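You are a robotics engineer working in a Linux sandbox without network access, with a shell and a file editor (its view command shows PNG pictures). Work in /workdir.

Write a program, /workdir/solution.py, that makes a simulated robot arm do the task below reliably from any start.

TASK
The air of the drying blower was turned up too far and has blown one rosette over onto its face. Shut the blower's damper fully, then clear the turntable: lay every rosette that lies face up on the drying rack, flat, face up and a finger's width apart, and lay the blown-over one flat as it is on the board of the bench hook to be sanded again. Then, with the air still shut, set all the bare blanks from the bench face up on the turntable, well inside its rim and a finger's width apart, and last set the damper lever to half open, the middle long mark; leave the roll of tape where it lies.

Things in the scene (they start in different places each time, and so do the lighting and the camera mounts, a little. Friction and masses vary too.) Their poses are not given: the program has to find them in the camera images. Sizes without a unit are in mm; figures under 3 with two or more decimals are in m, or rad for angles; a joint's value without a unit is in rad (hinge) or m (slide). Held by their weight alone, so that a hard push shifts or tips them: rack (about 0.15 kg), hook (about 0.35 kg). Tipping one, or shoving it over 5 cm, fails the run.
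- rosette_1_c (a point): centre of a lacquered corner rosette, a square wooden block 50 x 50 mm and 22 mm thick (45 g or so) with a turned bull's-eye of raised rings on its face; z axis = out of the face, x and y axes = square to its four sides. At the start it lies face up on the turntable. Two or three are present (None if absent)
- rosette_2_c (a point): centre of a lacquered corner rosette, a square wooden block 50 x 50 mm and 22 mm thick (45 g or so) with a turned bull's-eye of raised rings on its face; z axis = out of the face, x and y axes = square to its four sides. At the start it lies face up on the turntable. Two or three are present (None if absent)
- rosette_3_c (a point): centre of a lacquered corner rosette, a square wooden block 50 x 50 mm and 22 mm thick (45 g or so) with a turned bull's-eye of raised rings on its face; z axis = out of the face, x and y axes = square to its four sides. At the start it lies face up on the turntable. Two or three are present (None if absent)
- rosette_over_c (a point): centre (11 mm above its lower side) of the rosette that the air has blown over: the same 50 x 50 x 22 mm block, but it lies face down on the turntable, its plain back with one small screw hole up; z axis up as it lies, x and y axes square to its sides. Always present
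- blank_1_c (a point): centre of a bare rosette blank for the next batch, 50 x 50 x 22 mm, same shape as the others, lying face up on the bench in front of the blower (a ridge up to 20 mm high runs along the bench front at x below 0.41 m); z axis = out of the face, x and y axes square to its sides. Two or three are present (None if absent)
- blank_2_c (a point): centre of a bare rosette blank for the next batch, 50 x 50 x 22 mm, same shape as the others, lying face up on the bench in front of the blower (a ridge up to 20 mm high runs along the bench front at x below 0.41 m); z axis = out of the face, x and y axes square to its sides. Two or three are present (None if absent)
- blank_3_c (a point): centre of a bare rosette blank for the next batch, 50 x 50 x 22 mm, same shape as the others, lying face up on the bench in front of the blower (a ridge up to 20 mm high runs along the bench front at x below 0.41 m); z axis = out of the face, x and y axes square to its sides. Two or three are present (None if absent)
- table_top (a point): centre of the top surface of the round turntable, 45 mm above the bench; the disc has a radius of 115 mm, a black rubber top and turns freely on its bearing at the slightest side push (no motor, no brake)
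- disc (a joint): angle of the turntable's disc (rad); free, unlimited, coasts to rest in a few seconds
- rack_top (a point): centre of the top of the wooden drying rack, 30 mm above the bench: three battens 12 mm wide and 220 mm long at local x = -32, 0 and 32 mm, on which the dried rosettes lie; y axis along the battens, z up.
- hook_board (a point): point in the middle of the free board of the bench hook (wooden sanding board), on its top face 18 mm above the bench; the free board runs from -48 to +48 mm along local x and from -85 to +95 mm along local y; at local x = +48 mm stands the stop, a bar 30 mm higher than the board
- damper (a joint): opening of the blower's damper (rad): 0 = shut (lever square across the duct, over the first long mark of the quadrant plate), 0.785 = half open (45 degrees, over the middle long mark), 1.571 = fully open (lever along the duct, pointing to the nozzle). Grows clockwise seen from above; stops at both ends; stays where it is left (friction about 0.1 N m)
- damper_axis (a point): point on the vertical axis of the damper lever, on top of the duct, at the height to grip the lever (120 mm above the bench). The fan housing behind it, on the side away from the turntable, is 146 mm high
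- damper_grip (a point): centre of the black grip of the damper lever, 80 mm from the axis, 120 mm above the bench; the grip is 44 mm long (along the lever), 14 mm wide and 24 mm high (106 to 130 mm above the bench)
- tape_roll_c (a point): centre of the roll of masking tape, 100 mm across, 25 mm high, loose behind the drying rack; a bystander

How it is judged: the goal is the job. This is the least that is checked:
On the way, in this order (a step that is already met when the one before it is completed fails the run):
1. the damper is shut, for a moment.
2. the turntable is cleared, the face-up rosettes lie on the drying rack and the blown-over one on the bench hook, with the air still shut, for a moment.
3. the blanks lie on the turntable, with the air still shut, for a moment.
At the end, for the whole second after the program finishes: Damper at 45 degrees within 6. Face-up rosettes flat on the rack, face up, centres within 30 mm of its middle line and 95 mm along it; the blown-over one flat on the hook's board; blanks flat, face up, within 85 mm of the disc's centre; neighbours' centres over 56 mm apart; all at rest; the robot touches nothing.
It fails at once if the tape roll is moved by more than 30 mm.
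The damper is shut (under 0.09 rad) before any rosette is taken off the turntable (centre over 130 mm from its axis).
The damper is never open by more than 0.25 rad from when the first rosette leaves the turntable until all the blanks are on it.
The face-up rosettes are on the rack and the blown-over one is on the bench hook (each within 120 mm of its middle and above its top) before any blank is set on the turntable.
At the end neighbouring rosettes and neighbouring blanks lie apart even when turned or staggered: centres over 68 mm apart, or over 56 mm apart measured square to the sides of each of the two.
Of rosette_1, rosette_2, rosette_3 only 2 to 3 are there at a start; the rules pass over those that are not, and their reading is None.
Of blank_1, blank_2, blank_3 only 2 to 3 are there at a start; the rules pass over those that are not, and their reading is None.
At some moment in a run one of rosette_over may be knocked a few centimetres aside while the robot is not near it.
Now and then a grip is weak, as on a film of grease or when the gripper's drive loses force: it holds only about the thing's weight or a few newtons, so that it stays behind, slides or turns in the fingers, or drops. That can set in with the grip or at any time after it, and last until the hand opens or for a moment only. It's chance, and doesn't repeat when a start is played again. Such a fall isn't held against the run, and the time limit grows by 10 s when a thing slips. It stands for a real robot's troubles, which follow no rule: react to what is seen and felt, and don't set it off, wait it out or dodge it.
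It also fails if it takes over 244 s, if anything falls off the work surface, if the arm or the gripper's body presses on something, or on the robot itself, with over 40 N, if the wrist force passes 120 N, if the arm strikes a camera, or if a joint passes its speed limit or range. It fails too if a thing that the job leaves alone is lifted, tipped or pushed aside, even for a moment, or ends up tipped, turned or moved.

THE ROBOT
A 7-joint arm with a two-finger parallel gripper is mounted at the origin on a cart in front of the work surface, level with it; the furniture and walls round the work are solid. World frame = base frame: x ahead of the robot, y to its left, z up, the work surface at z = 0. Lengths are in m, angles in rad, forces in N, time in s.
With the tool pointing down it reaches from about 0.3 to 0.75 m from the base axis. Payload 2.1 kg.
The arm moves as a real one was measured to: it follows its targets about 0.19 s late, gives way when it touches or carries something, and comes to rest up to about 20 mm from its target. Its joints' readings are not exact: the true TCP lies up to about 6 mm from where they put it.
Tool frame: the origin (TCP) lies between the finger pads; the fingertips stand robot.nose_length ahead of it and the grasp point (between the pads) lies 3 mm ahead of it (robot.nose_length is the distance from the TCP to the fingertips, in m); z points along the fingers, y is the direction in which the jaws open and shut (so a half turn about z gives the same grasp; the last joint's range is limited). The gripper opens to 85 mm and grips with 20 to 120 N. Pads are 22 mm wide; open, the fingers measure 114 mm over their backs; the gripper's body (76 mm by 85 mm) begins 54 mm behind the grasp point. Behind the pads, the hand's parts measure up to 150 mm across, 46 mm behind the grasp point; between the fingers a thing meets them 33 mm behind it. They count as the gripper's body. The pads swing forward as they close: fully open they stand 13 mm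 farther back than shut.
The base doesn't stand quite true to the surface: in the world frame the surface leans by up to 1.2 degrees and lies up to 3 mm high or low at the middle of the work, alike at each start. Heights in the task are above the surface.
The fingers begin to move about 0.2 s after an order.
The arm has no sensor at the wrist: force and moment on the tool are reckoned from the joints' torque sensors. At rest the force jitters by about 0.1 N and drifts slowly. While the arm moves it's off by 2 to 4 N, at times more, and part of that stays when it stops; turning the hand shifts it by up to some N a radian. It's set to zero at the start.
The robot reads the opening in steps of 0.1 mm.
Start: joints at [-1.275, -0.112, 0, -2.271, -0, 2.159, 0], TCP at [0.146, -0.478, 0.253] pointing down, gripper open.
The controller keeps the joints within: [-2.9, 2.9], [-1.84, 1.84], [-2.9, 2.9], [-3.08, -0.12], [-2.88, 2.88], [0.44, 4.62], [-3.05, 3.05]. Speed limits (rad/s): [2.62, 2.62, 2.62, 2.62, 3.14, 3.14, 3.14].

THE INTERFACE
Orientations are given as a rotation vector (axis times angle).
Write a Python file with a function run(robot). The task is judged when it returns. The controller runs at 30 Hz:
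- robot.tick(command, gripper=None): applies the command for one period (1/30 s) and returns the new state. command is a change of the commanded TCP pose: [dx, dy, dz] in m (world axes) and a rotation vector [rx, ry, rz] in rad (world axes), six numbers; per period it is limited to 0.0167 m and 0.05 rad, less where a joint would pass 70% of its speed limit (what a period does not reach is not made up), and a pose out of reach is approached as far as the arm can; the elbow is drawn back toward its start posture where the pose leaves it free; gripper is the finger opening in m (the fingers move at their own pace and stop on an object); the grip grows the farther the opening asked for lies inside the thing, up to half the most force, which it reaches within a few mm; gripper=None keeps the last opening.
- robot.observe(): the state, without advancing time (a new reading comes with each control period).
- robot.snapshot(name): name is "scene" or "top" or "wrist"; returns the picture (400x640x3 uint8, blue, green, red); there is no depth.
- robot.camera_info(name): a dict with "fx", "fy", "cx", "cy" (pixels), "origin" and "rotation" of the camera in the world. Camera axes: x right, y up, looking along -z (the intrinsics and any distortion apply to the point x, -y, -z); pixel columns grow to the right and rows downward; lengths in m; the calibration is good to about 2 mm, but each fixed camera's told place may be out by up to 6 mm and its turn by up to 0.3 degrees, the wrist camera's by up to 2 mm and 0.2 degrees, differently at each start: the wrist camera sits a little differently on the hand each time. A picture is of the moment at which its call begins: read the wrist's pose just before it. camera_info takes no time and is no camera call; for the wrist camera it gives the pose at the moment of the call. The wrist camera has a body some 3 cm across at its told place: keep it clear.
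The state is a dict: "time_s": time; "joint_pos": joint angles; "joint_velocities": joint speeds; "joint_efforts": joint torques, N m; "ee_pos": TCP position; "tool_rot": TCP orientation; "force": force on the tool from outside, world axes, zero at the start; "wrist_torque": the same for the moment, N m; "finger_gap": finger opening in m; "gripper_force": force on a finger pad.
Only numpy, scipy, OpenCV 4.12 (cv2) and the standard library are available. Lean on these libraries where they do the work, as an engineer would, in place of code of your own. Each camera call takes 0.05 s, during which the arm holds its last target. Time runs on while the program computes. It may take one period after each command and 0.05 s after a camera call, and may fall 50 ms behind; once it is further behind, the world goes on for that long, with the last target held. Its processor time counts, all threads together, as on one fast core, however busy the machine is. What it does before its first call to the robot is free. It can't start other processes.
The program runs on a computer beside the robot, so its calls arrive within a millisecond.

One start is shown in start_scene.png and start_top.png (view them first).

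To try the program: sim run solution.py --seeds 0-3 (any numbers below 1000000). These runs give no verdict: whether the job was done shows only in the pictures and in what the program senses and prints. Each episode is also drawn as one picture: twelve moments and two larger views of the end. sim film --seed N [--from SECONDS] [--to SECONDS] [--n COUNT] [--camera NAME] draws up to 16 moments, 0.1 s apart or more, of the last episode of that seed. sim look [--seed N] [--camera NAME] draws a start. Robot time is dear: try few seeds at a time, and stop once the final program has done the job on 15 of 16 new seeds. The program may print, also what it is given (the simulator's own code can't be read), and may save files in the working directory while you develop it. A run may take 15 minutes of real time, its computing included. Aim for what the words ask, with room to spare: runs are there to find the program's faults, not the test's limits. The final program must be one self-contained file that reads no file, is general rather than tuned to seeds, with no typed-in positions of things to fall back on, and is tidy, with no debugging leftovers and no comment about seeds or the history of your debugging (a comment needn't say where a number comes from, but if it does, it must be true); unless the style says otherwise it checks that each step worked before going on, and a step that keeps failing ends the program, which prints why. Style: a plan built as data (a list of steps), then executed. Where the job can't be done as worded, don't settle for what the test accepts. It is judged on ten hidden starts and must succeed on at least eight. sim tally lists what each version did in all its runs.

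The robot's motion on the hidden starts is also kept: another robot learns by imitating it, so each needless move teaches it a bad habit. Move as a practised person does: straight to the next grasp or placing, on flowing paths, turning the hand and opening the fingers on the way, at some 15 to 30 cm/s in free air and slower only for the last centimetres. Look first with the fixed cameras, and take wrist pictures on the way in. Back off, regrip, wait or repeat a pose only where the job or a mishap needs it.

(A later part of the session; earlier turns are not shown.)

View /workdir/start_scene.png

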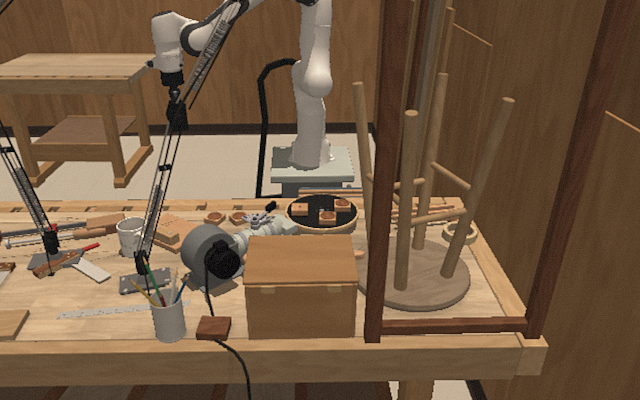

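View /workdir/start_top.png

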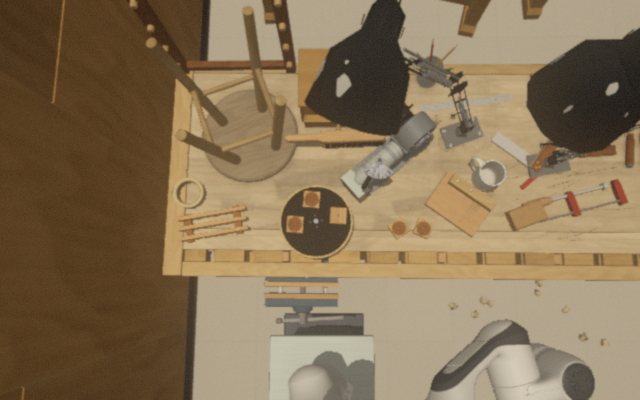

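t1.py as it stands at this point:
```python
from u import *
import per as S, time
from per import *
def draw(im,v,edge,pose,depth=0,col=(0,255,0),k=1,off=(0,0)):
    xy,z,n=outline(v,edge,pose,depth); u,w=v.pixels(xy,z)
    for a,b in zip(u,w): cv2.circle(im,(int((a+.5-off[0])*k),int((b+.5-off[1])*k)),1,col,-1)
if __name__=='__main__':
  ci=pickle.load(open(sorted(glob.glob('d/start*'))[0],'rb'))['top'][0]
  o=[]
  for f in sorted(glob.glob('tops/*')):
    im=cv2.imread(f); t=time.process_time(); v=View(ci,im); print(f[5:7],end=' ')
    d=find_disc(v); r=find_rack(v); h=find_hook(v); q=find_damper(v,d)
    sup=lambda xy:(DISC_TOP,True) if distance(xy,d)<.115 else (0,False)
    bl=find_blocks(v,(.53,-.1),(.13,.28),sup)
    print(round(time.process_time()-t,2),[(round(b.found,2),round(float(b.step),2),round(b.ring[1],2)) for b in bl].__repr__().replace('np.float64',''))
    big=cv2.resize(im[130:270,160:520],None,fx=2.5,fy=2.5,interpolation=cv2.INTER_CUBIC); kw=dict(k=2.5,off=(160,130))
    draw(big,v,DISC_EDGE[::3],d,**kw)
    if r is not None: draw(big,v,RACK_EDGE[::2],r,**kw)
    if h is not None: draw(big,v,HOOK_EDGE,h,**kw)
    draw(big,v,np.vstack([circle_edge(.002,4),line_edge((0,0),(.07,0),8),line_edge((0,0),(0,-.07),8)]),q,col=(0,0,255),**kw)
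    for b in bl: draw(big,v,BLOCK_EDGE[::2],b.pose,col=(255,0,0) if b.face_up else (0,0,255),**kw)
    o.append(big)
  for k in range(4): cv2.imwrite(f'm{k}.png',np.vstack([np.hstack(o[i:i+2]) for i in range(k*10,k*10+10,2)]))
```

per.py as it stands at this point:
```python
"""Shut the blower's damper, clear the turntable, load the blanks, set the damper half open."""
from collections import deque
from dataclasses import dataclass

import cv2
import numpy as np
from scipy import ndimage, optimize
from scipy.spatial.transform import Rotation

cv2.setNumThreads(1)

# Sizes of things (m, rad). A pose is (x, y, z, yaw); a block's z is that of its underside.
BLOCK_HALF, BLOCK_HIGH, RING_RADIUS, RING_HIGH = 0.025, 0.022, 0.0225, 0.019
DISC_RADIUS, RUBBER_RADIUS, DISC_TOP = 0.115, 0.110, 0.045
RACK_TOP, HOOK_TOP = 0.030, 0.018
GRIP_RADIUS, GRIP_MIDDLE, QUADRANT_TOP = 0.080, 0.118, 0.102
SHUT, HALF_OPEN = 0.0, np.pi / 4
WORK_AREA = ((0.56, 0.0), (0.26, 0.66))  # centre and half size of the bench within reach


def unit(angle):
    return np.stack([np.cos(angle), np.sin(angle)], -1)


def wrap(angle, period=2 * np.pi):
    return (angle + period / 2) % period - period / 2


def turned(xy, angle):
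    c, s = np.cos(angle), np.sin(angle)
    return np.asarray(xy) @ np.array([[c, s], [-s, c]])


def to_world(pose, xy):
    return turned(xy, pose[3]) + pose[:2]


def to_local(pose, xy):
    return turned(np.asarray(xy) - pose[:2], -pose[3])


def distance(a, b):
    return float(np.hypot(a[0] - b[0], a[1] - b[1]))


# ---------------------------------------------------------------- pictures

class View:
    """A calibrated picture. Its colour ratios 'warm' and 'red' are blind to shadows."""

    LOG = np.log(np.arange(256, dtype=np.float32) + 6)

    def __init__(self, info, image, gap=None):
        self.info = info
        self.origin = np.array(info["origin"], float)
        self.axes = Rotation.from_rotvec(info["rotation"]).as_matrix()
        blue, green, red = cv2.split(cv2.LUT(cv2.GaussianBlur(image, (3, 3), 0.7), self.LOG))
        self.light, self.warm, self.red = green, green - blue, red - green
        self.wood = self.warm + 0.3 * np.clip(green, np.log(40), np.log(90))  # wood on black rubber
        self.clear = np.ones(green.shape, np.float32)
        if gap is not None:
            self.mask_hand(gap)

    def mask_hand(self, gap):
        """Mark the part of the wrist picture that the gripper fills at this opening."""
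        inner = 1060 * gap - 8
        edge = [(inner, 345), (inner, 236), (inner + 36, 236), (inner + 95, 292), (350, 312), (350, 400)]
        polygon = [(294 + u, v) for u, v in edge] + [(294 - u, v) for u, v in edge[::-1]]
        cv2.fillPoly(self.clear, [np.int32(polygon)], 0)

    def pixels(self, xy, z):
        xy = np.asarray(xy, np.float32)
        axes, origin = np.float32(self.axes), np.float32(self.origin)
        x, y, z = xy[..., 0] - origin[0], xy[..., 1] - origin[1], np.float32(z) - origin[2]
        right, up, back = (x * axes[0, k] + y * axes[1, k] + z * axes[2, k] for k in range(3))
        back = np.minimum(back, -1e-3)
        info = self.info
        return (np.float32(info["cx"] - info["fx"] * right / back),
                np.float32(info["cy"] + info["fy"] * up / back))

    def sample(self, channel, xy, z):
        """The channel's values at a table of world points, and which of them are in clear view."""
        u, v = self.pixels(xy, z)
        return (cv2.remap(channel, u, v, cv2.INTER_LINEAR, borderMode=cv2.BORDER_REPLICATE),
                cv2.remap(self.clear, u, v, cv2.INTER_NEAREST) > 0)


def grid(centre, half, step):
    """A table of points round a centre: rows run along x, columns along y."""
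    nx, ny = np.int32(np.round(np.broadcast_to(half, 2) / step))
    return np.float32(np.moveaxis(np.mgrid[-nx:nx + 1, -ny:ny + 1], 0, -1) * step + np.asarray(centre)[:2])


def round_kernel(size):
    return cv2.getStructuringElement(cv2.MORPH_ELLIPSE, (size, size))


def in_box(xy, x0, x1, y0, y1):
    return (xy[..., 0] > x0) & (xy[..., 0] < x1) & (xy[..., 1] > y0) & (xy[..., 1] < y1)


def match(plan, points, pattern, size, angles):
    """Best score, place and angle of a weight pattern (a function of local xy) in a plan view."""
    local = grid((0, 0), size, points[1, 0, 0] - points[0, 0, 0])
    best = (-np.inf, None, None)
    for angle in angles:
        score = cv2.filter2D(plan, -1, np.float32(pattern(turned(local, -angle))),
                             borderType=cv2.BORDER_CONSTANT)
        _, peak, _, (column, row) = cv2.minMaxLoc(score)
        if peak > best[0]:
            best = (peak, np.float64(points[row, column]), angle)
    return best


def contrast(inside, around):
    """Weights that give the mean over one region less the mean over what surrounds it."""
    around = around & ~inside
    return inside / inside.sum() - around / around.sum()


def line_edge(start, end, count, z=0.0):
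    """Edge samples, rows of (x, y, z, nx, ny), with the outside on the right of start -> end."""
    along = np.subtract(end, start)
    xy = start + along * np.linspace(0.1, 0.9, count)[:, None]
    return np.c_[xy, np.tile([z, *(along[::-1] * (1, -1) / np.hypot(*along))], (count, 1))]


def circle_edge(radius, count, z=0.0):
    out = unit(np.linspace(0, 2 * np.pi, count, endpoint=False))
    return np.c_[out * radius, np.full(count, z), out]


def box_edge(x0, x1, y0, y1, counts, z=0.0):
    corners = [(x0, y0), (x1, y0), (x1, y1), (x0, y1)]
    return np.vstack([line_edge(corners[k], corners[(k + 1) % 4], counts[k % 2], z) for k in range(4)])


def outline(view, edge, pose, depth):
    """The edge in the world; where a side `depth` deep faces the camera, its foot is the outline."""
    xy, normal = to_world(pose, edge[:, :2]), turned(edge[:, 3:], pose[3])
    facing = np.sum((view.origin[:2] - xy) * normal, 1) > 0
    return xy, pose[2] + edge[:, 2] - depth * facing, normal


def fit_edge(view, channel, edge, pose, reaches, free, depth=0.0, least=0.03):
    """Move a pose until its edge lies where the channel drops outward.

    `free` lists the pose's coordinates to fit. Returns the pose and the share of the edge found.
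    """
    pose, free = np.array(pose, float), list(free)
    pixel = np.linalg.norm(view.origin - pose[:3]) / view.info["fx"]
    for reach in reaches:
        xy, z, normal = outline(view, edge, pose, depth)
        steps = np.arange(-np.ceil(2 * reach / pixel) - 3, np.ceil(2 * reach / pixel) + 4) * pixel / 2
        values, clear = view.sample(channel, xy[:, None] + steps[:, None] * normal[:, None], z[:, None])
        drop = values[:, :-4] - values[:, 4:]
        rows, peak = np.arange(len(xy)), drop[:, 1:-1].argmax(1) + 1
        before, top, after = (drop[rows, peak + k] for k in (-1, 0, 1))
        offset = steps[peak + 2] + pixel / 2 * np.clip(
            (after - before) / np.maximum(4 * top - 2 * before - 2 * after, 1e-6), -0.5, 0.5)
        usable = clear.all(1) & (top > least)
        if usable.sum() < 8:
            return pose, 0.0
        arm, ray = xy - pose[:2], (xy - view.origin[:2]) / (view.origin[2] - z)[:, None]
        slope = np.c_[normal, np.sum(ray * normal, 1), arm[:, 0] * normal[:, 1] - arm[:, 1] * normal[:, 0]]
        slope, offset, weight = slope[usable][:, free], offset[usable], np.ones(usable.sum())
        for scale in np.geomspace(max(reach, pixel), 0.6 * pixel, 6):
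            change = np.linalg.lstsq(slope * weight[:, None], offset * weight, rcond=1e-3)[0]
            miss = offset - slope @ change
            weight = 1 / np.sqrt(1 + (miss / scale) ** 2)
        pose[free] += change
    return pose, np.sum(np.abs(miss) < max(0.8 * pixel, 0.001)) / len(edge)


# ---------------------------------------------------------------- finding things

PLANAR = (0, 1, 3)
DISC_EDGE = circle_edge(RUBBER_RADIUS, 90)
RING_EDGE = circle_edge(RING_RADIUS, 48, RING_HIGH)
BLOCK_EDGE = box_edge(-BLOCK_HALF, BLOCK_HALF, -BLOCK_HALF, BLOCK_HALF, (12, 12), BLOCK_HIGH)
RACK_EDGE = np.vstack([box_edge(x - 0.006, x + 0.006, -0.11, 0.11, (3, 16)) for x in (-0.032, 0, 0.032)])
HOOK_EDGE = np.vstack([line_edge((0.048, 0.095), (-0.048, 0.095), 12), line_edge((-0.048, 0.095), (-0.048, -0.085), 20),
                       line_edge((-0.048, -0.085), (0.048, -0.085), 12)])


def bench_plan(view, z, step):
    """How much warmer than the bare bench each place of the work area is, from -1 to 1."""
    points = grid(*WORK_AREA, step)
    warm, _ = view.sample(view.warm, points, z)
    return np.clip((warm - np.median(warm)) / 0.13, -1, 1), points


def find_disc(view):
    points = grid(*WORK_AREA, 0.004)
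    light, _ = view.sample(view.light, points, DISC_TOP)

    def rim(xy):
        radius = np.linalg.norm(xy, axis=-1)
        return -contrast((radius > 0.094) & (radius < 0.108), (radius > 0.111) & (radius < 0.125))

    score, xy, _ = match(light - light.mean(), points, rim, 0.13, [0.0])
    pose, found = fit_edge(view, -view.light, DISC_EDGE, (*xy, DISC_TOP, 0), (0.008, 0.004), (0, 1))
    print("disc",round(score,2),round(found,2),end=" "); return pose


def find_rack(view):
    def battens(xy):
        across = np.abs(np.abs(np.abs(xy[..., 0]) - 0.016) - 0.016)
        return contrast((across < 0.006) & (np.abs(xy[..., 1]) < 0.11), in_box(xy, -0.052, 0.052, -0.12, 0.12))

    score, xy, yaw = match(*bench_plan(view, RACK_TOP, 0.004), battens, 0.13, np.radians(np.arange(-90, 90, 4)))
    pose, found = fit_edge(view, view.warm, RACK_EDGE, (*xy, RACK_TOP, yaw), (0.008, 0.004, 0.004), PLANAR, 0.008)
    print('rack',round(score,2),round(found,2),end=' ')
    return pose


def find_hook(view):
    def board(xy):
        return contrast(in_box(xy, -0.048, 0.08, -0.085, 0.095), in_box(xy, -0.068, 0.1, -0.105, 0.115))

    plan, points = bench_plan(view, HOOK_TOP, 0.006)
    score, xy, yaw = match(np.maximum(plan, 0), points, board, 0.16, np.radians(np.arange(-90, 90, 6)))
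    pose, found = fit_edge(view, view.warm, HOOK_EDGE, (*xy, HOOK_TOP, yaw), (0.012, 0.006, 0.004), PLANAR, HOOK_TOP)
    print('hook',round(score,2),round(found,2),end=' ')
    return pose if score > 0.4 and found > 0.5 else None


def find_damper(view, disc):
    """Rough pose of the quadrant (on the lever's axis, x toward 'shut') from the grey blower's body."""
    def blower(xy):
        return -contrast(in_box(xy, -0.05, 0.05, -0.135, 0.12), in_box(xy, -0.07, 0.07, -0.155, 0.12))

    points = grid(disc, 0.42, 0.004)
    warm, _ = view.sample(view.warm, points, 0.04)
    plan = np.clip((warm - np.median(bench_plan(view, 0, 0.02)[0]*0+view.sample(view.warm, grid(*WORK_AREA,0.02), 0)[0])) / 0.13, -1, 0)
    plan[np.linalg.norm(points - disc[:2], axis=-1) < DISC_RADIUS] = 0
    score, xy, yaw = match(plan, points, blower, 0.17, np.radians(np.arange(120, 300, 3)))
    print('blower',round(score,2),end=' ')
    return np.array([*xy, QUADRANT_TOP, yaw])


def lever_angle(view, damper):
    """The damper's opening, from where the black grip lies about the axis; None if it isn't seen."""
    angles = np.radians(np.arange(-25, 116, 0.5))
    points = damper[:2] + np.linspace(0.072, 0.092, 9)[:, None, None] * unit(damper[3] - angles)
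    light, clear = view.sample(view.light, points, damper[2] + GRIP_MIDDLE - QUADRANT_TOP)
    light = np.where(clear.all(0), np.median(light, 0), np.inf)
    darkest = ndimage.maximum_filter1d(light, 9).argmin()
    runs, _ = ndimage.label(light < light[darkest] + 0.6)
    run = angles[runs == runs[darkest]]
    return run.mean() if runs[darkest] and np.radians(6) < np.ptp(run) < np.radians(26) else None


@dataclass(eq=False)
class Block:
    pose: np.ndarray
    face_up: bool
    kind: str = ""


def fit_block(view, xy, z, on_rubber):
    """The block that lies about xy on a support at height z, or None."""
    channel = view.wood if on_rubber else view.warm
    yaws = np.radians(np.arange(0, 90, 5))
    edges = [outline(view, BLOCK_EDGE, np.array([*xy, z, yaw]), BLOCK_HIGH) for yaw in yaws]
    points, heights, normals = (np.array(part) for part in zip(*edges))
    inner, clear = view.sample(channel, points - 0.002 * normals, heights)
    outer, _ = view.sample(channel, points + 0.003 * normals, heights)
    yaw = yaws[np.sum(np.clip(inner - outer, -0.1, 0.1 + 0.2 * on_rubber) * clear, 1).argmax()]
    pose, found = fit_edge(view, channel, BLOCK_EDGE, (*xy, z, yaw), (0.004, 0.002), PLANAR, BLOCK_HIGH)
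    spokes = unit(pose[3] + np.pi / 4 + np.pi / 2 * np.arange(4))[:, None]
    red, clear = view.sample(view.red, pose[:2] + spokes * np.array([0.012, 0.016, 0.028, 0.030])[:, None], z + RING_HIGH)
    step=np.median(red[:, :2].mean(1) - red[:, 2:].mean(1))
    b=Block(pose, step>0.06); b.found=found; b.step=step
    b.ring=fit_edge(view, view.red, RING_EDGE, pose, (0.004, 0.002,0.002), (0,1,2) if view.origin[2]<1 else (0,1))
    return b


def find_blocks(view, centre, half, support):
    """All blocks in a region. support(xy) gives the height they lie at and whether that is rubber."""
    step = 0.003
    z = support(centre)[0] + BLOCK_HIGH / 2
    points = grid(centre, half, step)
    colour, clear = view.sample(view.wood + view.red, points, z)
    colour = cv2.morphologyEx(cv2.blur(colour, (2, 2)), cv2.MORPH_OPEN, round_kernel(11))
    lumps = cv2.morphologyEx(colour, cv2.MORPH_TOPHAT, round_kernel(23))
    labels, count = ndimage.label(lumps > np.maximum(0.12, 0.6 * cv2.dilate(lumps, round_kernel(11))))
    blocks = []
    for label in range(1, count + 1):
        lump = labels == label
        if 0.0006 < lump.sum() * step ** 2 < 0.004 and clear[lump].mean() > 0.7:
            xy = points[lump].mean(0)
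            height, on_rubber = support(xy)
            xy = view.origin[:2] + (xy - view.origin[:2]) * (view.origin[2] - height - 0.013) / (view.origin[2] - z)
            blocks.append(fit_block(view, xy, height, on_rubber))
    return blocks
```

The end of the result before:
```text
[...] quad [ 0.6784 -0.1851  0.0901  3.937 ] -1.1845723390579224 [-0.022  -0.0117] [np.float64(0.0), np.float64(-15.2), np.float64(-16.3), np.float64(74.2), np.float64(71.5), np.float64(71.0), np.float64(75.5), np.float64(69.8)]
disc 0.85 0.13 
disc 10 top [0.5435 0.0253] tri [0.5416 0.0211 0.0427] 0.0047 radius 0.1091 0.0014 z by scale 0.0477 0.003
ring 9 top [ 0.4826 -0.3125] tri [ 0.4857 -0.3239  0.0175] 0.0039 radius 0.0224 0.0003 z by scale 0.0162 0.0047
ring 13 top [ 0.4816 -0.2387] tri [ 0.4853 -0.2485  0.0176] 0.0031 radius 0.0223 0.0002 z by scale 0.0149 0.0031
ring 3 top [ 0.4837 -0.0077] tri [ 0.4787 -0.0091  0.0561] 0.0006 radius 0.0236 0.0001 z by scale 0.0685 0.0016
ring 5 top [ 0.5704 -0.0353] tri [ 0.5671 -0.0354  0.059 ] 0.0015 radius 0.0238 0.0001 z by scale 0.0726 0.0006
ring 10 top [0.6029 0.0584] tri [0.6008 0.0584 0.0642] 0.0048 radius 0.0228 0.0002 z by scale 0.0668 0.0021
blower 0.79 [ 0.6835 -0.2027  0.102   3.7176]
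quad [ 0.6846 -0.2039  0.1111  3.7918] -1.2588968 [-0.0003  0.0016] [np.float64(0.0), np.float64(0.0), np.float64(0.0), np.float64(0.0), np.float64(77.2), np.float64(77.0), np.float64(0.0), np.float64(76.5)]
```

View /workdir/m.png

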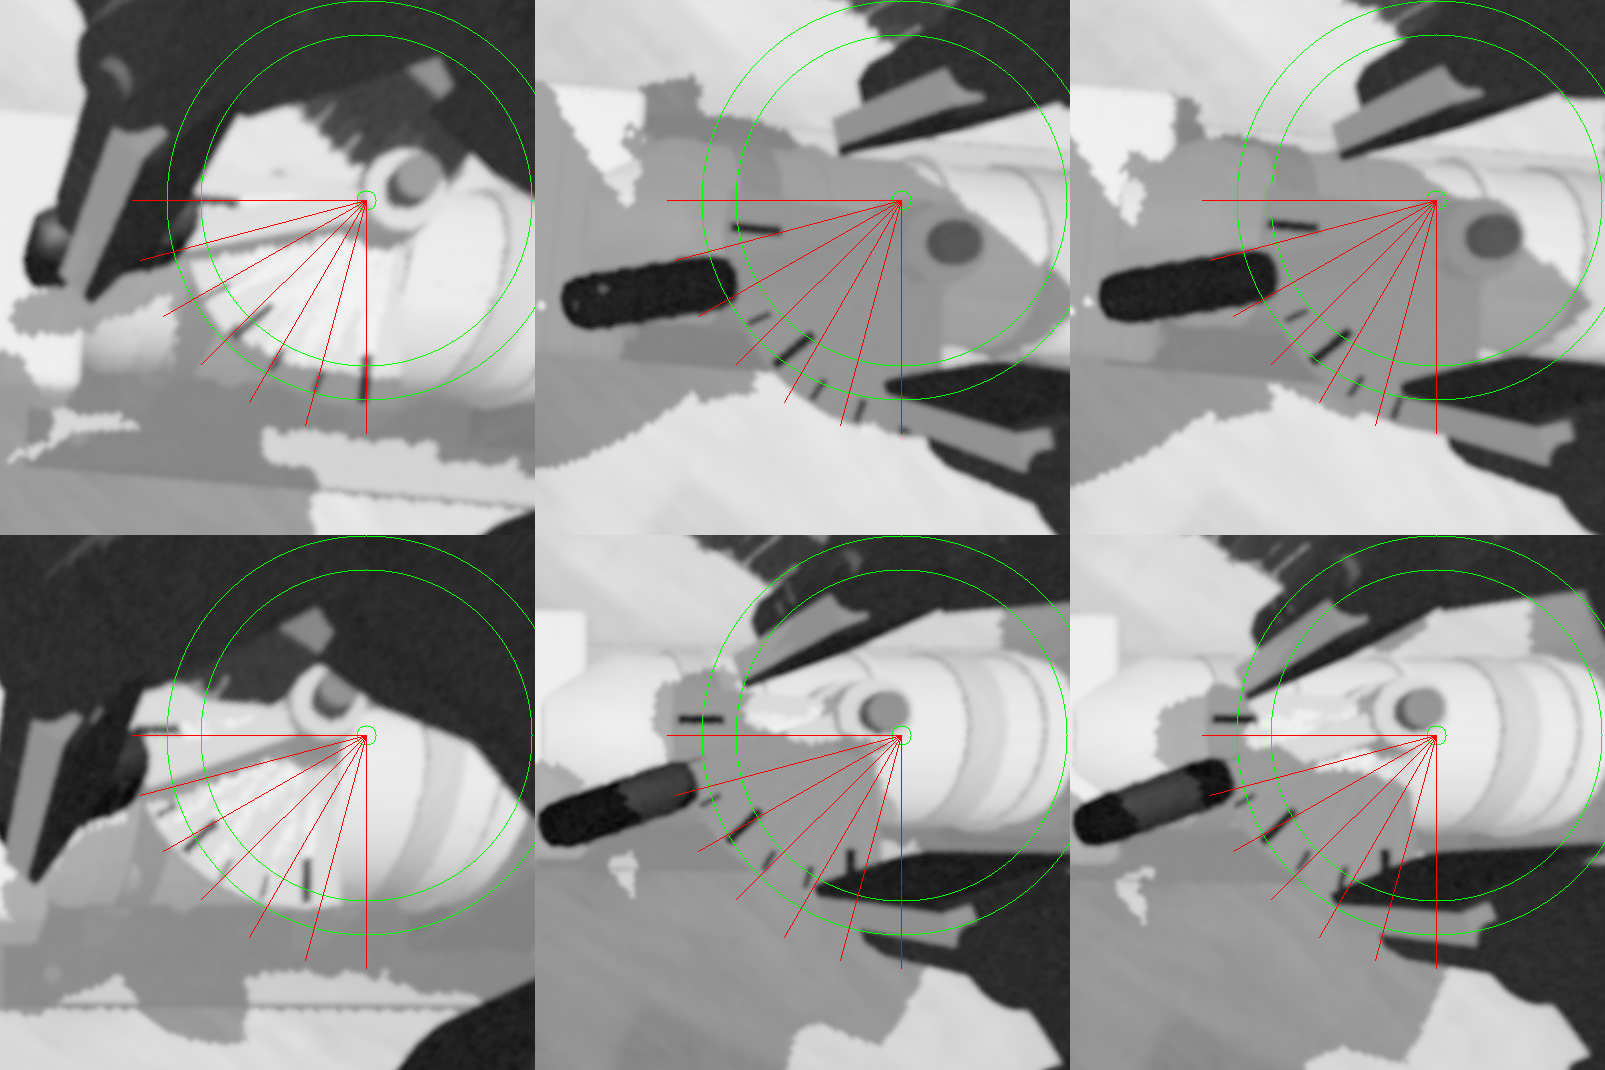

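```bash
cd /workdir; cat > t3.py <<'E'
from t1 import *
np.set_printoptions(precision=1,suppress=True,linewidth=170)
for f in sorted(glob.glob('d/survey*')):
    log,sh=pickle.load(open(f,'rb'))
    top=View(sh[0][2],sh[0][3]); d=find_disc(top); print()
    sup=lambda xy:(DISC_TOP,True) if distance(xy,d)<.115 else (0,False)
    B=[b.pose for b in find_blocks(top,(.53,-.1),(.13,.28),sup) if b.face_up]
    for i,x in enumerate([x for x in sh if x[0]=='wrist']):
        v=View(x[2],x[3],x[1]['finger_gap']); Rt=R.from_rotvec(x[1]['tool_rot']); s=f"{i:2d} qd={np.abs(x[1]['joint_velocities']).max():.2f} {Rt.inv().apply(v.origin-x[1]['ee_pos'])*1000} "
        for p0 in B:
            p,q=fit_edge(v,v.red,RING_EDGE,p0,(.012,.006,.003,.002),(0,1,2))
            if q>.6:
                z=p[2]+RING_HIGH; z0=p0[2]+.017; xy=v.origin[:2]+(p[:2]-v.origin[:2])*(v.origin[2]-z0)/(v.origin[2]-z)
                u=v.pixels(xy,z0); s+='|%5.1f %5.1f %5.1f @%3d,%3d'%(*(1000*(xy-p0[:2])),1000*(z-z0),u[0],u[1])
            else: s+='|'+' '*26
        print(s)
E
python3 t3.py
```

```text
disc 0.89 0.09 
 0 qd=0.62 [ -75.5  -12.9 -119.9] |                          |                          | -1.4  -2.3  -9.3 @382,115| -3.7  -4.0  -7.3 @449, 61|                          |                          
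 1 qd=0.15 [ -75.5  -12.8 -119.9] |                          |                          | -0.3  -4.0  -7.9 @334, 57|                          |                          |                          
 2 qd=0.06 [ -75.5  -12.9 -119.9] |                          |                          | -0.6  -3.9  -7.9 @345, 52|                          |                          |                          
 3 qd=0.92 [ -75.6  -12.8 -119.9] |                          | -1.4  -3.2  -5.4 @450, 76|  2.4  -3.5  -6.8 @289,126|  0.4  -4.2  -7.4 @371,109|                          |                          
 4 qd=0.38 [ -75.5  -12.9 -119.9] | -4.3  -3.4  -3.7 @619, 83|  0.7  -1.9  -6.8 @394,142|  4.9  -3.1  -3.1 @238,157|  2.7  -3.6  -6.4 @318,157|                          | -4.6   1.2   2.2 @607,234
 5 qd=0.06 [ -75.5  -12.9 -119.9] | -4.2  -2.7  -3.1 @613,108|  0.9  -1.6  -6.0 @390,156|  5.2  -2.8  -2.1 @233,164|  2.9  -3.2  -6.2 @313,167|                          | -4.5   2.0   3.1 @596,256
 6 qd=0.55 [ -75.6  -12.8 -119.9] |                          |  0.9  -0.3  -4.1 @397,168|  5.4  -1.4  -0.7 @227,178|  3.0  -1.8  -4.5 @313,181|                          | -4.9   3.6   4.3 @625,279
 7 qd=0.29 [ -75.6  -12.8 -119.9] |                          |  1.3   1.8  -1.8 @410,198|  6.1   0.3   0.2 @207,211|  3.7   0.1  -2.2 @310,214|                          |                          
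 8 qd=0.03 [ -75.5  -12.8 -119.9] |                          |  1.2   2.3  -1.8 @417,205|  6.1   0.9   0.9 @204,217|  3.6   0.5  -1.7 @312,221|                          |                          
 9 qd=0.67 [ -75.5  -12.9 -119.9] |                          |  1.9  -0.3  -4.5 @379,142|  6.4  -1.8   0.0 @195,149|  4.0  -2.1  -3.4 @289,154|                          | -3.7   4.2   5.1 @621,265
10 qd=0.28 [ -75.5  -12.8 -119.9] | -2.4  -3.0  -1.5 @566, 49|  2.4  -2.7  -7.5 @346,102|  6.5  -4.5  -0.2 @188,107|  4.3  -4.8  -4.5 @268,113|                          | -2.6   1.0   1.3 @547,206
11 qd=0.03 [ -75.6  -12.8 -119.9] | -2.1  -3.2  -1.8 @555, 46|  2.6  -3.0  -6.9 @342,100|  6.6  -4.9  -0.5 @188,106|  4.4  -5.1  -4.1 @266,111| -4.0  -1.1  -2.9 @629,113| -2.3   0.8   0.9 @539,200
12 qd=1.43 [ -75.5  -12.8 -119.9] |                          |  3.2  -3.7  -5.6 @285, 65|  7.1  -5.8   1.0 @141,119|  5.1  -5.8  -1.8 @215,100|                          | -1.5   0.4   0.1 @518,101
13 qd=0.58 [ -75.6  -12.8 -119.9] |                          |  3.9  -4.4  -2.4 @215, 49|  7.3  -6.8   2.3 @ 92,140|  5.4  -6.6  -0.4 @157,103|                          | -1.0  -0.0   1.1 @461, 17
14 qd=0.01 [ -75.5  -12.8 -119.9] |                          |  3.7  -4.5  -2.3 @203, 45|  7.1  -6.9   1.8 @ 90,146|  5.2  -6.8  -0.4 @150,104|                          |                          
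15 qd=1.19 [ -75.6  -12.9 -119.9] |                          |  3.0  -4.3  -4.3 @352, 29|                          |  4.5  -6.2  -2.7 @266, 26|                          | -1.9  -0.4   0.7 @547,168
16 qd=0.26 [ -75.5  -12.8 -119.9] | -1.4  -5.0  -2.5 @617,101|  2.8  -4.3  -4.4 @397, 61|                          |  4.3  -6.0  -3.5 @317, 32|                          | -2.2  -0.5   1.2 @534,242
17 qd=0.00 [ -75.6  -12.8 -119.9] | -1.4  -5.0  -2.9 @617,112|  2.8  -4.3  -4.3 @401, 64|                          |  4.3  -6.0  -3.3 @322, 33|                          | -2.2  -0.5   0.6 @530,249
18 qd=1.08 [ -75.6  -12.9 -119.9] |  2.6  -1.6  -2.1 @383, 34|  8.1  -3.6   0.6 @179, 61|                          | 10.0  -6.3   3.5 @ 92, 58|                          |                          
19 qd=0.25 [ -75.6  -12.8 -119.9] |  4.6  -1.0  -1.6 @277, 62| 10.7  -3.7   3.6 @105,113|                          | 12.8  -6.7   6.2 @ 27,123|                          |                          
20 qd=0.04 [ -75.5  -12.8 -119.9] |  4.7  -0.9  -1.6 @271, 66| 10.8  -3.6   3.6 @102,120|                          | 12.9  -6.6   5.8 @ 25,131|                          |                          
21 qd=1.18 [ -75.5  -12.9 -119.9] |                          | 10.9  -2.1   4.7 @108, 33|                          |                          |                          |                          
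22 qd=0.37 [ -75.5  -12.9 -119.9] |                          |                          |                          |                          |                          |                          
23 qd=0.03 [ -75.5  -12.8 -119.9] |                          |                          |                          |                          |                          |                          
24 qd=1.04 [ -75.6  -12.8 -119.9] |                          |                          |                          |                          | 12.0   1.5   8.9 @ 53,125|                          
25 qd=0.18 [ -75.6  -12.9 -119.9] |                          |                          |                          |                          |                          |                          
26 qd=0.05 [ -75.5  -12.9 -119.9] |                          |                          |                          |                          |                          |                          
27 qd=0.20 [ -75.5  -12.8 -119.9] |                          |                          |                          |                          |                          |                          
28 qd=0.16 [ -75.6  -12.9 -119.9] |                          |                          |                          |                          |                          |                          
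29 qd=0.02 [ -75.5  -12.8 -119.9] |                          |                          |                          |                          |                          |                          
disc 0.85 0.13 
 0 qd=0.62 [ -75.5  -12.8 -119.9] | -2.3  -9.4  -8.1 @388,121| -4.0 -10.0  -7.3 @447, 65|                          |                          |                          
 1 qd=0.15 [ -75.6  -12.8 -119.9] | -1.1 -11.0  -6.9 @340, 65|                          |                          |                          |                          
 2 qd=0.06 [ -75.6  -12.8 -119.9] | -1.4 -11.0  -7.0 @351, 60|                          |                          |                          |                          
 3 qd=0.92 [ -75.5  -12.9 -119.9] |  0.9  -9.7   3.7 @293,134|  0.2  -9.8  -6.5 @368,112|                          |                          |                          
 4 qd=0.38 [ -75.6  -12.8 -119.9] |                          |  2.6  -9.0  -4.2 @315,159| -5.9  -6.2   6.3 @592,147|                          |                          
 5 qd=0.06 [ -75.6  -12.8 -119.9] |                          |                          | -6.2  -5.6   4.6 @584,169| -5.7  -1.3  10.6 @537,262|                          
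 6 qd=0.55 [ -75.6  -12.8 -119.9] |                          |                          |                          |                          |                          
 7 qd=0.29 [ -75.6  -12.8 -119.9] |                          |  3.6  -5.2  -1.5 @307,216|                          |                          |                          
 8 qd=0.03 [ -75.6  -12.8 -119.9] |                          |  3.5  -4.7  -0.5 @308,223|                          |                          |                          
 9 qd=0.67 [ -75.5  -12.8 -119.9] |                          |                          |                          | -4.3   0.6  10.0 @550,272|                          
10 qd=0.28 [ -75.6  -12.9 -119.9] |  5.9 -10.8   0.4 @190,116|  4.3 -10.1  -1.9 @265,115|                          |                          | -5.6  -0.9   3.7 @582,244
11 qd=0.03 [ -75.5  -12.9 -119.9] |                          |  4.5 -10.4  -2.9 @263,113|                          |                          | -5.4  -1.1   4.4 @574,237
12 qd=1.43 [ -75.5  -12.8 -119.9] |  6.6 -12.6   2.1 @146,127|                          |                          |                          | -4.1  -1.9   2.6 @571,130
13 qd=0.58 [ -75.5  -12.8 -119.9] |  6.8 -14.0   3.2 @ 99,147|  5.3 -12.8   0.5 @155,107|                          |                          | -3.1  -2.7   1.2 @529, 35
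14 qd=0.01 [ -75.6  -12.9 -119.9] |  6.5 -14.1   2.7 @ 96,152|  5.1 -13.0   0.5 @149,108|                          |                          |                          
15 qd=1.19 [ -75.5  -12.9 -119.9] |  5.6 -12.1   2.6 @178, 16|  4.4 -11.3  -2.0 @262, 28|                          | -3.0  -3.4  11.8 @486,165| -4.8  -2.2   3.6 @576,215
16 qd=0.26 [ -75.6  -12.8 -119.9] |                          |  3.9 -10.9  -3.2 @313, 32| -3.4  -7.3   8.5 @566,150| -3.4  -3.3  10.4 @483,224| -5.3  -2.0   4.2 @545,290
17 qd=0.00 [ -75.6  -12.8 -119.9] |                          |  3.8 -10.9  -3.2 @319, 33|                          | -3.5  -3.3  10.1 @481,230|                          
18 qd=1.08 [ -75.6  -12.8 -119.9] |                          | 10.0 -11.5   5.0 @ 89, 60|                          |                          |                          
19 qd=0.25 [ -75.6  -12.9 -119.9] |                          |                          |                          |                          |  5.6   0.9   7.2 @341,265
20 qd=0.04 [ -75.5  -12.9 -119.9] |                          |                          |                          |                          |                          
21 qd=1.18 [ -75.6  -12.8 -119.9] |                          |                          |                          |                          |  6.0   4.1   8.6 @293,308
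22 qd=0.37 [ -75.6  -12.8 -119.9] |                          |                          |                          |                          |  5.5   5.7   6.3 @256,327
23 qd=0.03 [ -75.5  -12.8 -119.9] |                          |                          |                          |                          |  5.2   5.9   6.0 @251,328
24 qd=1.04 [ -75.6  -12.8 -119.9] |                          |                          |                          |                          |                          
25 qd=0.18 [ -75.6  -12.9 -119.9] |                          |                          |                          |                          |                          
26 qd=0.05 [ -75.5  -12.8 -119.9] |                          |                          |                          |                          |                          
27 qd=0.20 [ -75.5  -12.8 -119.9] |                          |                          |                          |                          |                          
28 qd=0.16 [ -75.6  -12.9 -119.9] |                          |                          |                          |                          |                          
29 qd=0.02 [ -75.5  -12.9 -119.9] |                          |                          |                          |                          |
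```

```bash
cd /workdir; cat > t4.py <<'E'
from t1 import *
np.set_printoptions(precision=2,suppress=True,linewidth=170)
DH=[(0,.333,0),(0,0,-np.pi/2),(0,.316,np.pi/2),(.0825,0,np.pi/2),(-.0825,.384,-np.pi/2),(0,0,np.pi/2),(.088,0,np.pi/2)]
def fk(q):
    T=np.tile(np.eye(4),(len(q),1,1))
    for (a,d,al),t in zip(DH,q.T):
        c,s,ca,sa=np.cos(t),np.sin(t),np.cos(al),np.sin(al); o=0*t
        T=T@np.moveaxis(np.array([[c,-s,o,a+o],[s*ca,c*ca,o-sa,o-d*sa],[s*sa,c*sa,o+ca,o+d*ca],[o,o,o,o+1]]),2,0)
    return T
def T4(p,r):
    T=np.eye(4);T[:3,:3]=R.from_rotvec(r).as_matrix();T[:3,3]=p;return T
obs=[];P0=[];SE=[];H=[]
for si,f in enumerate(sorted(glob.glob('d/survey*'))):
    log,sh=pickle.load(open(f,'rb'))
    top=View(sh[0][2],sh[0][3]); d=find_disc(top)
    sup=lambda xy:(DISC_TOP,True) if distance(xy,d)<.115 else (0,False)
    B=[b.pose for b in find_blocks(top,(.53,-.1),(.13,.28),sup) if b.face_up]
    for p0 in B:
        n=0
        for x in [x for x in sh if x[0]=='wrist']:
            v=View(x[2],x[3],x[1]['finger_gap'])
            p,q=fit_edge(v,v.red,RING_EDGE,p0,(.012,.006,.003,.002),(0,1,2))
            if q>.55:
                z=p[2]+RING_HIGH; u=v.pixels(p[:2],z); qj=x[1]['joint_pos']
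                C=np.linalg.inv(fk(qj[None])[0])@T4(x[2]['origin'],x[2]['rotation'])
                obs.append((si,len(P0),qj,C,np.array(u),np.linalg.norm(np.r_[p[:2],z]-v.origin),x[1]['joint_velocities'])); n+=1
        P0.append(p0[:3]+(0,0,.017)); SE.append(si)
print(np.linalg.inv(fk(x[1]['joint_pos'][None])[0])@T4(x[1]['ee_pos'],x[1]['tool_rot']))
si,pi,Q,C,U,D,QD=(np.array(a) for a in zip(*obs)); P0=np.array(P0); ci=x[2]; print(len(obs))
def run(mode):
    def res(x):
        dq=x[:7]*(mode[0]); cam=x[7:19].reshape(2,6); k=x[19]*mode[1]; pl=x[20:23]; sc=x[23]; P=P0.copy(); P[:,:2]+=x[24:].reshape(-1,2)
        P[:,2]+=pl[0]+pl[1]*(P[:,0]-.5)+pl[2]*P[:,1]
        T=fk(Q+dq)@C@np.array([T4(c[:3],c[3:]) for c in cam])[si]
        q=np.einsum('nij,ni->nj',T[:,:3,:3],P[pi]-T[:,:3,3]); a=np.c_[q[:,0]/-q[:,2],q[:,1]/q[:,2]]; a=a*(1+k*(a**2).sum(1))[:,None]
        e=a*ci['fx']+(ci['cx'],ci['cy'])-U
        return np.r_[e.ravel(),(np.linalg.norm(q,axis=1)*(1+sc)-D)/.004,x[:7]/.02,(cam/(np.array([.0012]*3+[.002]*3)*mode[2])).ravel(),x[24:]/.01]
    r=optimize.least_squares(res,np.zeros(24+2*len(P0)),loss='soft_l1'); x=r.x
    print(mode,'rms px',np.sqrt(np.mean(r.fun[:2*len(U)]**2)).round(2),'dq deg',np.degrees(x[:7]),'k',x[19].round(3),'plane',x[20]*1000,np.degrees(x[21:23]),'sc',x[23].round(3))
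    print('   cam',x[7:19].reshape(2,6)[:,:3].ravel()*1000,np.degrees(x[7:19].reshape(2,6)[:,3:].ravel()),'\n   pts',x[24:]*1000)
for m in ((0,0,1),(0,1,1),(0,0,20),(1,0,1),(1,1,1)): run(m)
E
python3 t4.py
```

```text
disc 0.89 0.09 disc 0.85 0.13 [[ 1.   -0.   -0.   -0.  ]
 [ 0.    1.   -0.   -0.  ]
 [ 0.    0.    1.    0.26]
 [ 0.    0.    0.    1.  ]]
122
(0, 0, 1) rms px 0.74 dq deg [0. 0. 0. 0. 0. 0. 0.] k -0.016 plane 2.0209914275982914 [1.26 0.7 ] sc 0.0
   cam [-1.8   0.23  0.13 -2.56  1.79  0.07] [-0.09 -0.32 -2.04 -0.03 -0.39 -2.09] 
   pts [ 3.93  2.41  3.81  0.86  2.92 -1.11  3.2  -1.56  4.79  4.07  4.33  0.61  0.16 -7.21  1.11 -7.16  0.51 -3.57 -0.13 -3.83  1.3  -3.09]
(0, 1, 1) rms px 0.74 dq deg [0. 0. 0. 0. 0. 0. 0.] k -0.003 plane 2.6300445918800075 [1.23 0.74] sc 0.001
   cam [-1.92  0.1   0.07 -2.64  1.64  0.08] [-0.08 -0.33 -2.05 -0.02 -0.4  -2.08] 
   pts [ 3.93  2.41  3.83  0.8   2.91 -1.1   3.18 -1.62  4.66  4.19  4.32  0.52  0.2  -7.26  1.15 -7.2   0.47 -3.57 -0.13 -3.96  1.2  -3.11]
(0, 0, 20) rms px 0.7 dq deg [0. 0. 0. 0. 0. 0. 0.] k -0.157 plane -1.8756935940913415 [1.57 0.96] sc -0.0
   cam [-3.15  2.88 -3.93 -4.58  4.47 -4.07] [-0.35 -0.51 -2.11 -0.31 -0.67 -2.2 ] 
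   pts [ 3.86  2.07  3.85  0.65  2.95 -1.67  3.25 -1.84  4.48  4.26  4.29  0.06  0.26 -7.76  1.29 -7.56  0.69 -3.69  0.18 -4.28  1.2  -4.1 ]
(1, 0, 1) rms px 0.5 dq deg [-0.34 -0.18 -0.13 -0.29  1.42 -0.23  0.36] k 0.047 plane 3.59015832706676 [1.14 0.89] sc 0.004
   cam [ 0.1  -0.67  0.13 -0.49  0.64 -0.04] [ 0.    0.    0.01  0.03  0.   -0.02] 
   pts [ 1.34  4.11  1.38  3.33  0.94  1.87  1.06  1.29  1.76  4.89  1.22  2.77 -1.35 -4.57 -0.56 -4.47 -1.8  -2.08 -2.78 -1.75 -2.16 -1.65]
(1, 1, 1) rms px 0.5 dq deg [-0.34 -0.19 -0.13 -0.29  1.42 -0.23  0.36] k -0.0 plane 3.681087005549318 [1.15 0.89] sc 0.004
   cam [ 0.1  -0.68  0.13 -0.49  0.63 -0.04] [ 0.    0.    0.01  0.03  0.   -0.02] 
   pts [ 1.37  4.12  1.42  3.31  0.97  1.85  1.1   1.27  1.78  4.9   1.25  2.77 -1.31 -4.6  -0.52 -4.48 -1.78 -2.09 -2.75 -1.76 -2.14 -1.64]
```

```bash
cd /workdir; python3 - <<'E'
s=open('per.py').read()
a=s.index('# ---------------------------------------------------------------- pictures')
s=s[:a]+'''# ---------------------------------------------------------------- calibration

# The arm's links (a, d, alpha), and two corrections fitted to wrist pictures of the bench:
# the offsets of the joints' readings, and the bench's height and slopes in the base frame.
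LINKS = [(0, 0.333, 0), (0, 0, -np.pi / 2), (0, 0.316, np.pi / 2), (0.0825, 0, np.pi / 2),
         (-0.0825, 0.384, -np.pi / 2), (0, 0, np.pi / 2), (0.088, 0, np.pi / 2)]
JOINT_OFFSETS = np.radians([-0.34, -0.18, -0.13, -0.29, 1.42, -0.23, 0.36])
BENCH_HEIGHT, BENCH_SLOPE_X, BENCH_SLOPE_Y = 0.0036 - 0.5 * 0.0199, 0.0199, 0.0155


def frame(position, rotation_vector):
    matrix = np.eye(4)
    matrix[:3, :3], matrix[:3, 3] = Rotation.from_rotvec(rotation_vector).as_matrix(), position
    return matrix


BASE_TO_BENCH = np.linalg.inv(frame((0, 0, BENCH_HEIGHT), (BENCH_SLOPE_Y, -BENCH_SLOPE_X, 0)))


def wrist_frame(joints):
    matrix = np.eye(4)
    for (a, d, alpha), angle in zip(LINKS, joints):
        c, s, ca, sa = np.cos(angle), np.sin(angle), np.cos(alpha), np.sin(alpha)
        matrix = matrix @ [[c, -s, 0, a], [s * ca, c * ca, -sa, -d * sa], [s * sa, c * sa, ca, d * ca], [0, 0, 0, 1]]
    return matrix


def hand_correction(joints):
    """Takes a pose on the hand, as the robot tells it, to its true pose in the bench's frame."""
    return BASE_TO_BENCH @ wrist_frame(joints + JOINT_OFFSETS) @ np.linalg.inv(wrist_frame(joints))


'''+s[a:]
s=s.replace('''image, gap=None):
        self.info = info
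        self.origin = np.array(info["origin"], float)
        self.axes = Rotation.from_rotvec(info["rotation"]).as_matrix()''','''image, correction=BASE_TO_BENCH, gap=None):
        camera = correction @ frame(info["origin"], info["rotation"])
        self.info, self.origin, self.axes = info, camera[:3, 3], camera[:3, :3]''')
open('per.py','w').write(s)
E
cat > t5.py <<'E'
from t1 import *
np.set_printoptions(precision=4,suppress=True,linewidth=170)
def WV(x): return View(x[2],x[3],hand_correction(x[1]['joint_pos']),x[1]['finger_gap'])
rows=[]
for k,f in enumerate(sorted(glob.glob('d/survey*'))):
    log,sh=pickle.load(open(f,'rb'))
    top=View(sh[0][2],sh[0][3]); d=find_disc(top); q=find_damper(top,d);h=find_hook(top); print()
    W=[WV(x) for x in sh if x[0]=='wrist']
    for i in (11,17,19,20,23):
        print('disc',fit_edge(W[i],-W[i].wood,circle_edge(.107,90),d,(.012,.006,.003,.002),(0,1,2)))
    for i in (0,1,2,5,11): print('hook',h,fit_edge(W[i],W[i].warm,HOOK_EDGE,h,(.012,.006,.003,.002),PLANAR,.018))
    o=[]
    for v in (W[11],W[14],W[17]):
        g=grid((0.03,-.04),.075,.0003); a,_=v.sample(v.light,to_world(q,g),q[2]); a=cv2.cvtColor(np.uint8(np.clip((a-2.5)*80,0,255)),cv2.COLOR_GRAY2BGR)
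        a[::50,::5]=(0,255,0);a[::5,::50]=(0,255,0); o.append(a)
    rows.append(np.hstack(o))
    VS=[W[i] for i in (9,10,11,12,13,14,15,17)]; M=[cv2.GaussianBlur(np.clip(cv2.morphologyEx(v.light,cv2.MORPH_BLACKHAT,round_kernel(7)),0,1),(0,0),1) for v in VS]
    def cost(p):
        loc=np.vstack([np.linspace(p[4]-(.012 if k%3==0 else .006),p[4],6 if k%3==0 else 3)[:,None]*unit(-k*np.pi/12) for k in range(7)])
        return -sum((lambda a,c:(a*c).mean())(*v.sample(m,to_world(p,loc)[None],p[2])) for v,m in zip(VS,M))
    c=[(.6725,-.195),(.689,-.195)][k]
    r=min((optimize.differential_evolution(cost,[(c[0]-.012,c[0]+.012),(c[1]-.012,c[1]+.012),(.09,.115),(q[3]-.1,q[3]+.1),(.055,.063)],seed=s,tol=1e-3,popsize=25) for s in range(3)),key=lambda r:r.fun)
    print('quad',r.x,q,r.fun,to_local(q,r.x[:2]),[np.degrees(lever_angle(v,r.x) or 0).round(1).item() for v in VS+[top]])
    sup=lambda xy:(DISC_TOP,True) if distance(xy,d)<.115 else (0,False)
    B=[b for b in find_blocks(top,(.53,-.1),(.13,.28),sup)]
    for hh in (.014,.016,.018,.020,.022):
        e=BLOCK_EDGE.copy(); e[:,2]=hh; fs=[];fp=[]
        for v in W:
            for b in B:
                p,ff=fit_edge(v,v.wood if b.pose[2] else v.warm,e,b.pose,(.008,.004,.002),PLANAR,hh)
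                (fs if b.face_up else fp).append(ff)
        print(hh,np.sort(fs)[-50:].mean(),np.sort(fp)[-10:].mean())
cv2.imwrite('m.png',np.vstack(rows))
E
python3 t5.py
```

View /workdir/m.png

```text
disc 0.87 0.06 blower 0.78 hook 0.66 1.0 
disc (array([0.4979, 0.0102, 0.045 , 0.    ]), np.float64(0.6777777777777778))
disc (array([0.4987, 0.0096, 0.0447, 0.    ]), np.float64(0.7333333333333333))
disc (array([0.498 , 0.0132, 0.0455, 0.    ]), np.float64(0.9777777777777777))
disc (array([0.498 , 0.0133, 0.0455, 0.    ]), np.float64(0.9777777777777777))
disc (array([0.4974, 0.0118, 0.045 , 0.    ]), np.float64(0.8222222222222222))
hook [ 0.5282 -0.4343  0.018  -0.5772] (array([ 0.5272, -0.4311,  0.018 , -0.5876]), np.float64(0.9318181818181818))
hook [ 0.5282 -0.4343  0.018  -0.5772] (array([ 0.5272, -0.4304,  0.018 , -0.5828]), np.float64(0.9545454545454546))
hook [ 0.5282 -0.4343  0.018  -0.5772] (array([ 0.5272, -0.4303,  0.018 , -0.5831]), np.float64(0.9545454545454546))
hook [ 0.5282 -0.4343  0.018  -0.5772] (array([ 0.5277, -0.4305,  0.018 , -0.581 ]), np.float64(0.8863636363636364))
hook [ 0.5282 -0.4343  0.018  -0.5772] (array([ 0.5277, -0.4304,  0.018 , -0.5833]), np.float64(0.8863636363636364))
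quad [ 0.6657 -0.19    0.1004  3.8207  0.055 ] [ 0.6689 -0.2075  0.102   3.8223] -2.935969114303589 [-0.0085 -0.0156] [0.0, 0.0, 0.0, 75.2, 75.0, 75.2, 75.0, 74.8, 72.5]
0.014 0.9320833333333333 0.5375000000000001
0.016 0.9770833333333333 0.9833333333333332
0.018 0.97125 1.0
0.02 0.8504166666666666 1.0
0.022 0.7416666666666666 0.9125
disc 0.83 0.02 blower 0.79 hook 0.68 1.0 
disc (array([0.541 , 0.0222, 0.0438, 0.    ]), np.float64(0.7666666666666667))
disc (array([0.5412, 0.0222, 0.0436, 0.    ]), np.float64(0.6111111111111112))
disc (array([0.5407, 0.024 , 0.0446, 0.    ]), np.float64(0.8333333333333334))
disc (array([0.5407, 0.0242, 0.0445, 0.    ]), np.float64(0.8222222222222222))
disc (array([0.5398, 0.0238, 0.0443, 0.    ]), np.float64(0.6111111111111112))
hook [ 0.5292 -0.4273  0.018  -0.6705] (array([ 0.5281, -0.4305,  0.018 , -0.6684]), np.float64(0.7727272727272727))
hook [ 0.5292 -0.4273  0.018  -0.6705] (array([ 0.5279, -0.4298,  0.018 , -0.6676]), np.float64(0.9772727272727273))
hook [ 0.5292 -0.4273  0.018  -0.6705] (array([ 0.528 , -0.4297,  0.018 , -0.6676]), np.float64(1.0))
hook [ 0.5292 -0.4273  0.018  -0.6705] (array([ 0.5288, -0.4292,  0.018 , -0.661 ]), np.float64(0.8181818181818182))
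hook [ 0.5292 -0.4273  0.018  -0.6705] (array([ 0.5288, -0.4293,  0.018 , -0.6659]), np.float64(0.8863636363636364))
quad [ 0.6797 -0.1886  0.1018  3.7515  0.055 ] [ 0.6835 -0.2022  0.102   3.7176] -2.4390289783477783 [-0.0043 -0.0135] [0.0, 0.0, -13.5, 0.0, 69.5, 69.5, 69.2, 66.5, 69.8]
0.014 0.9216666666666665 0.49375
0.016 0.9645833333333335 0.7458333333333333
0.018 0.94375 0.8083333333333333
0.02 0.79625 0.7666666666666666
0.022 0.6845833333333334 0.66875
```

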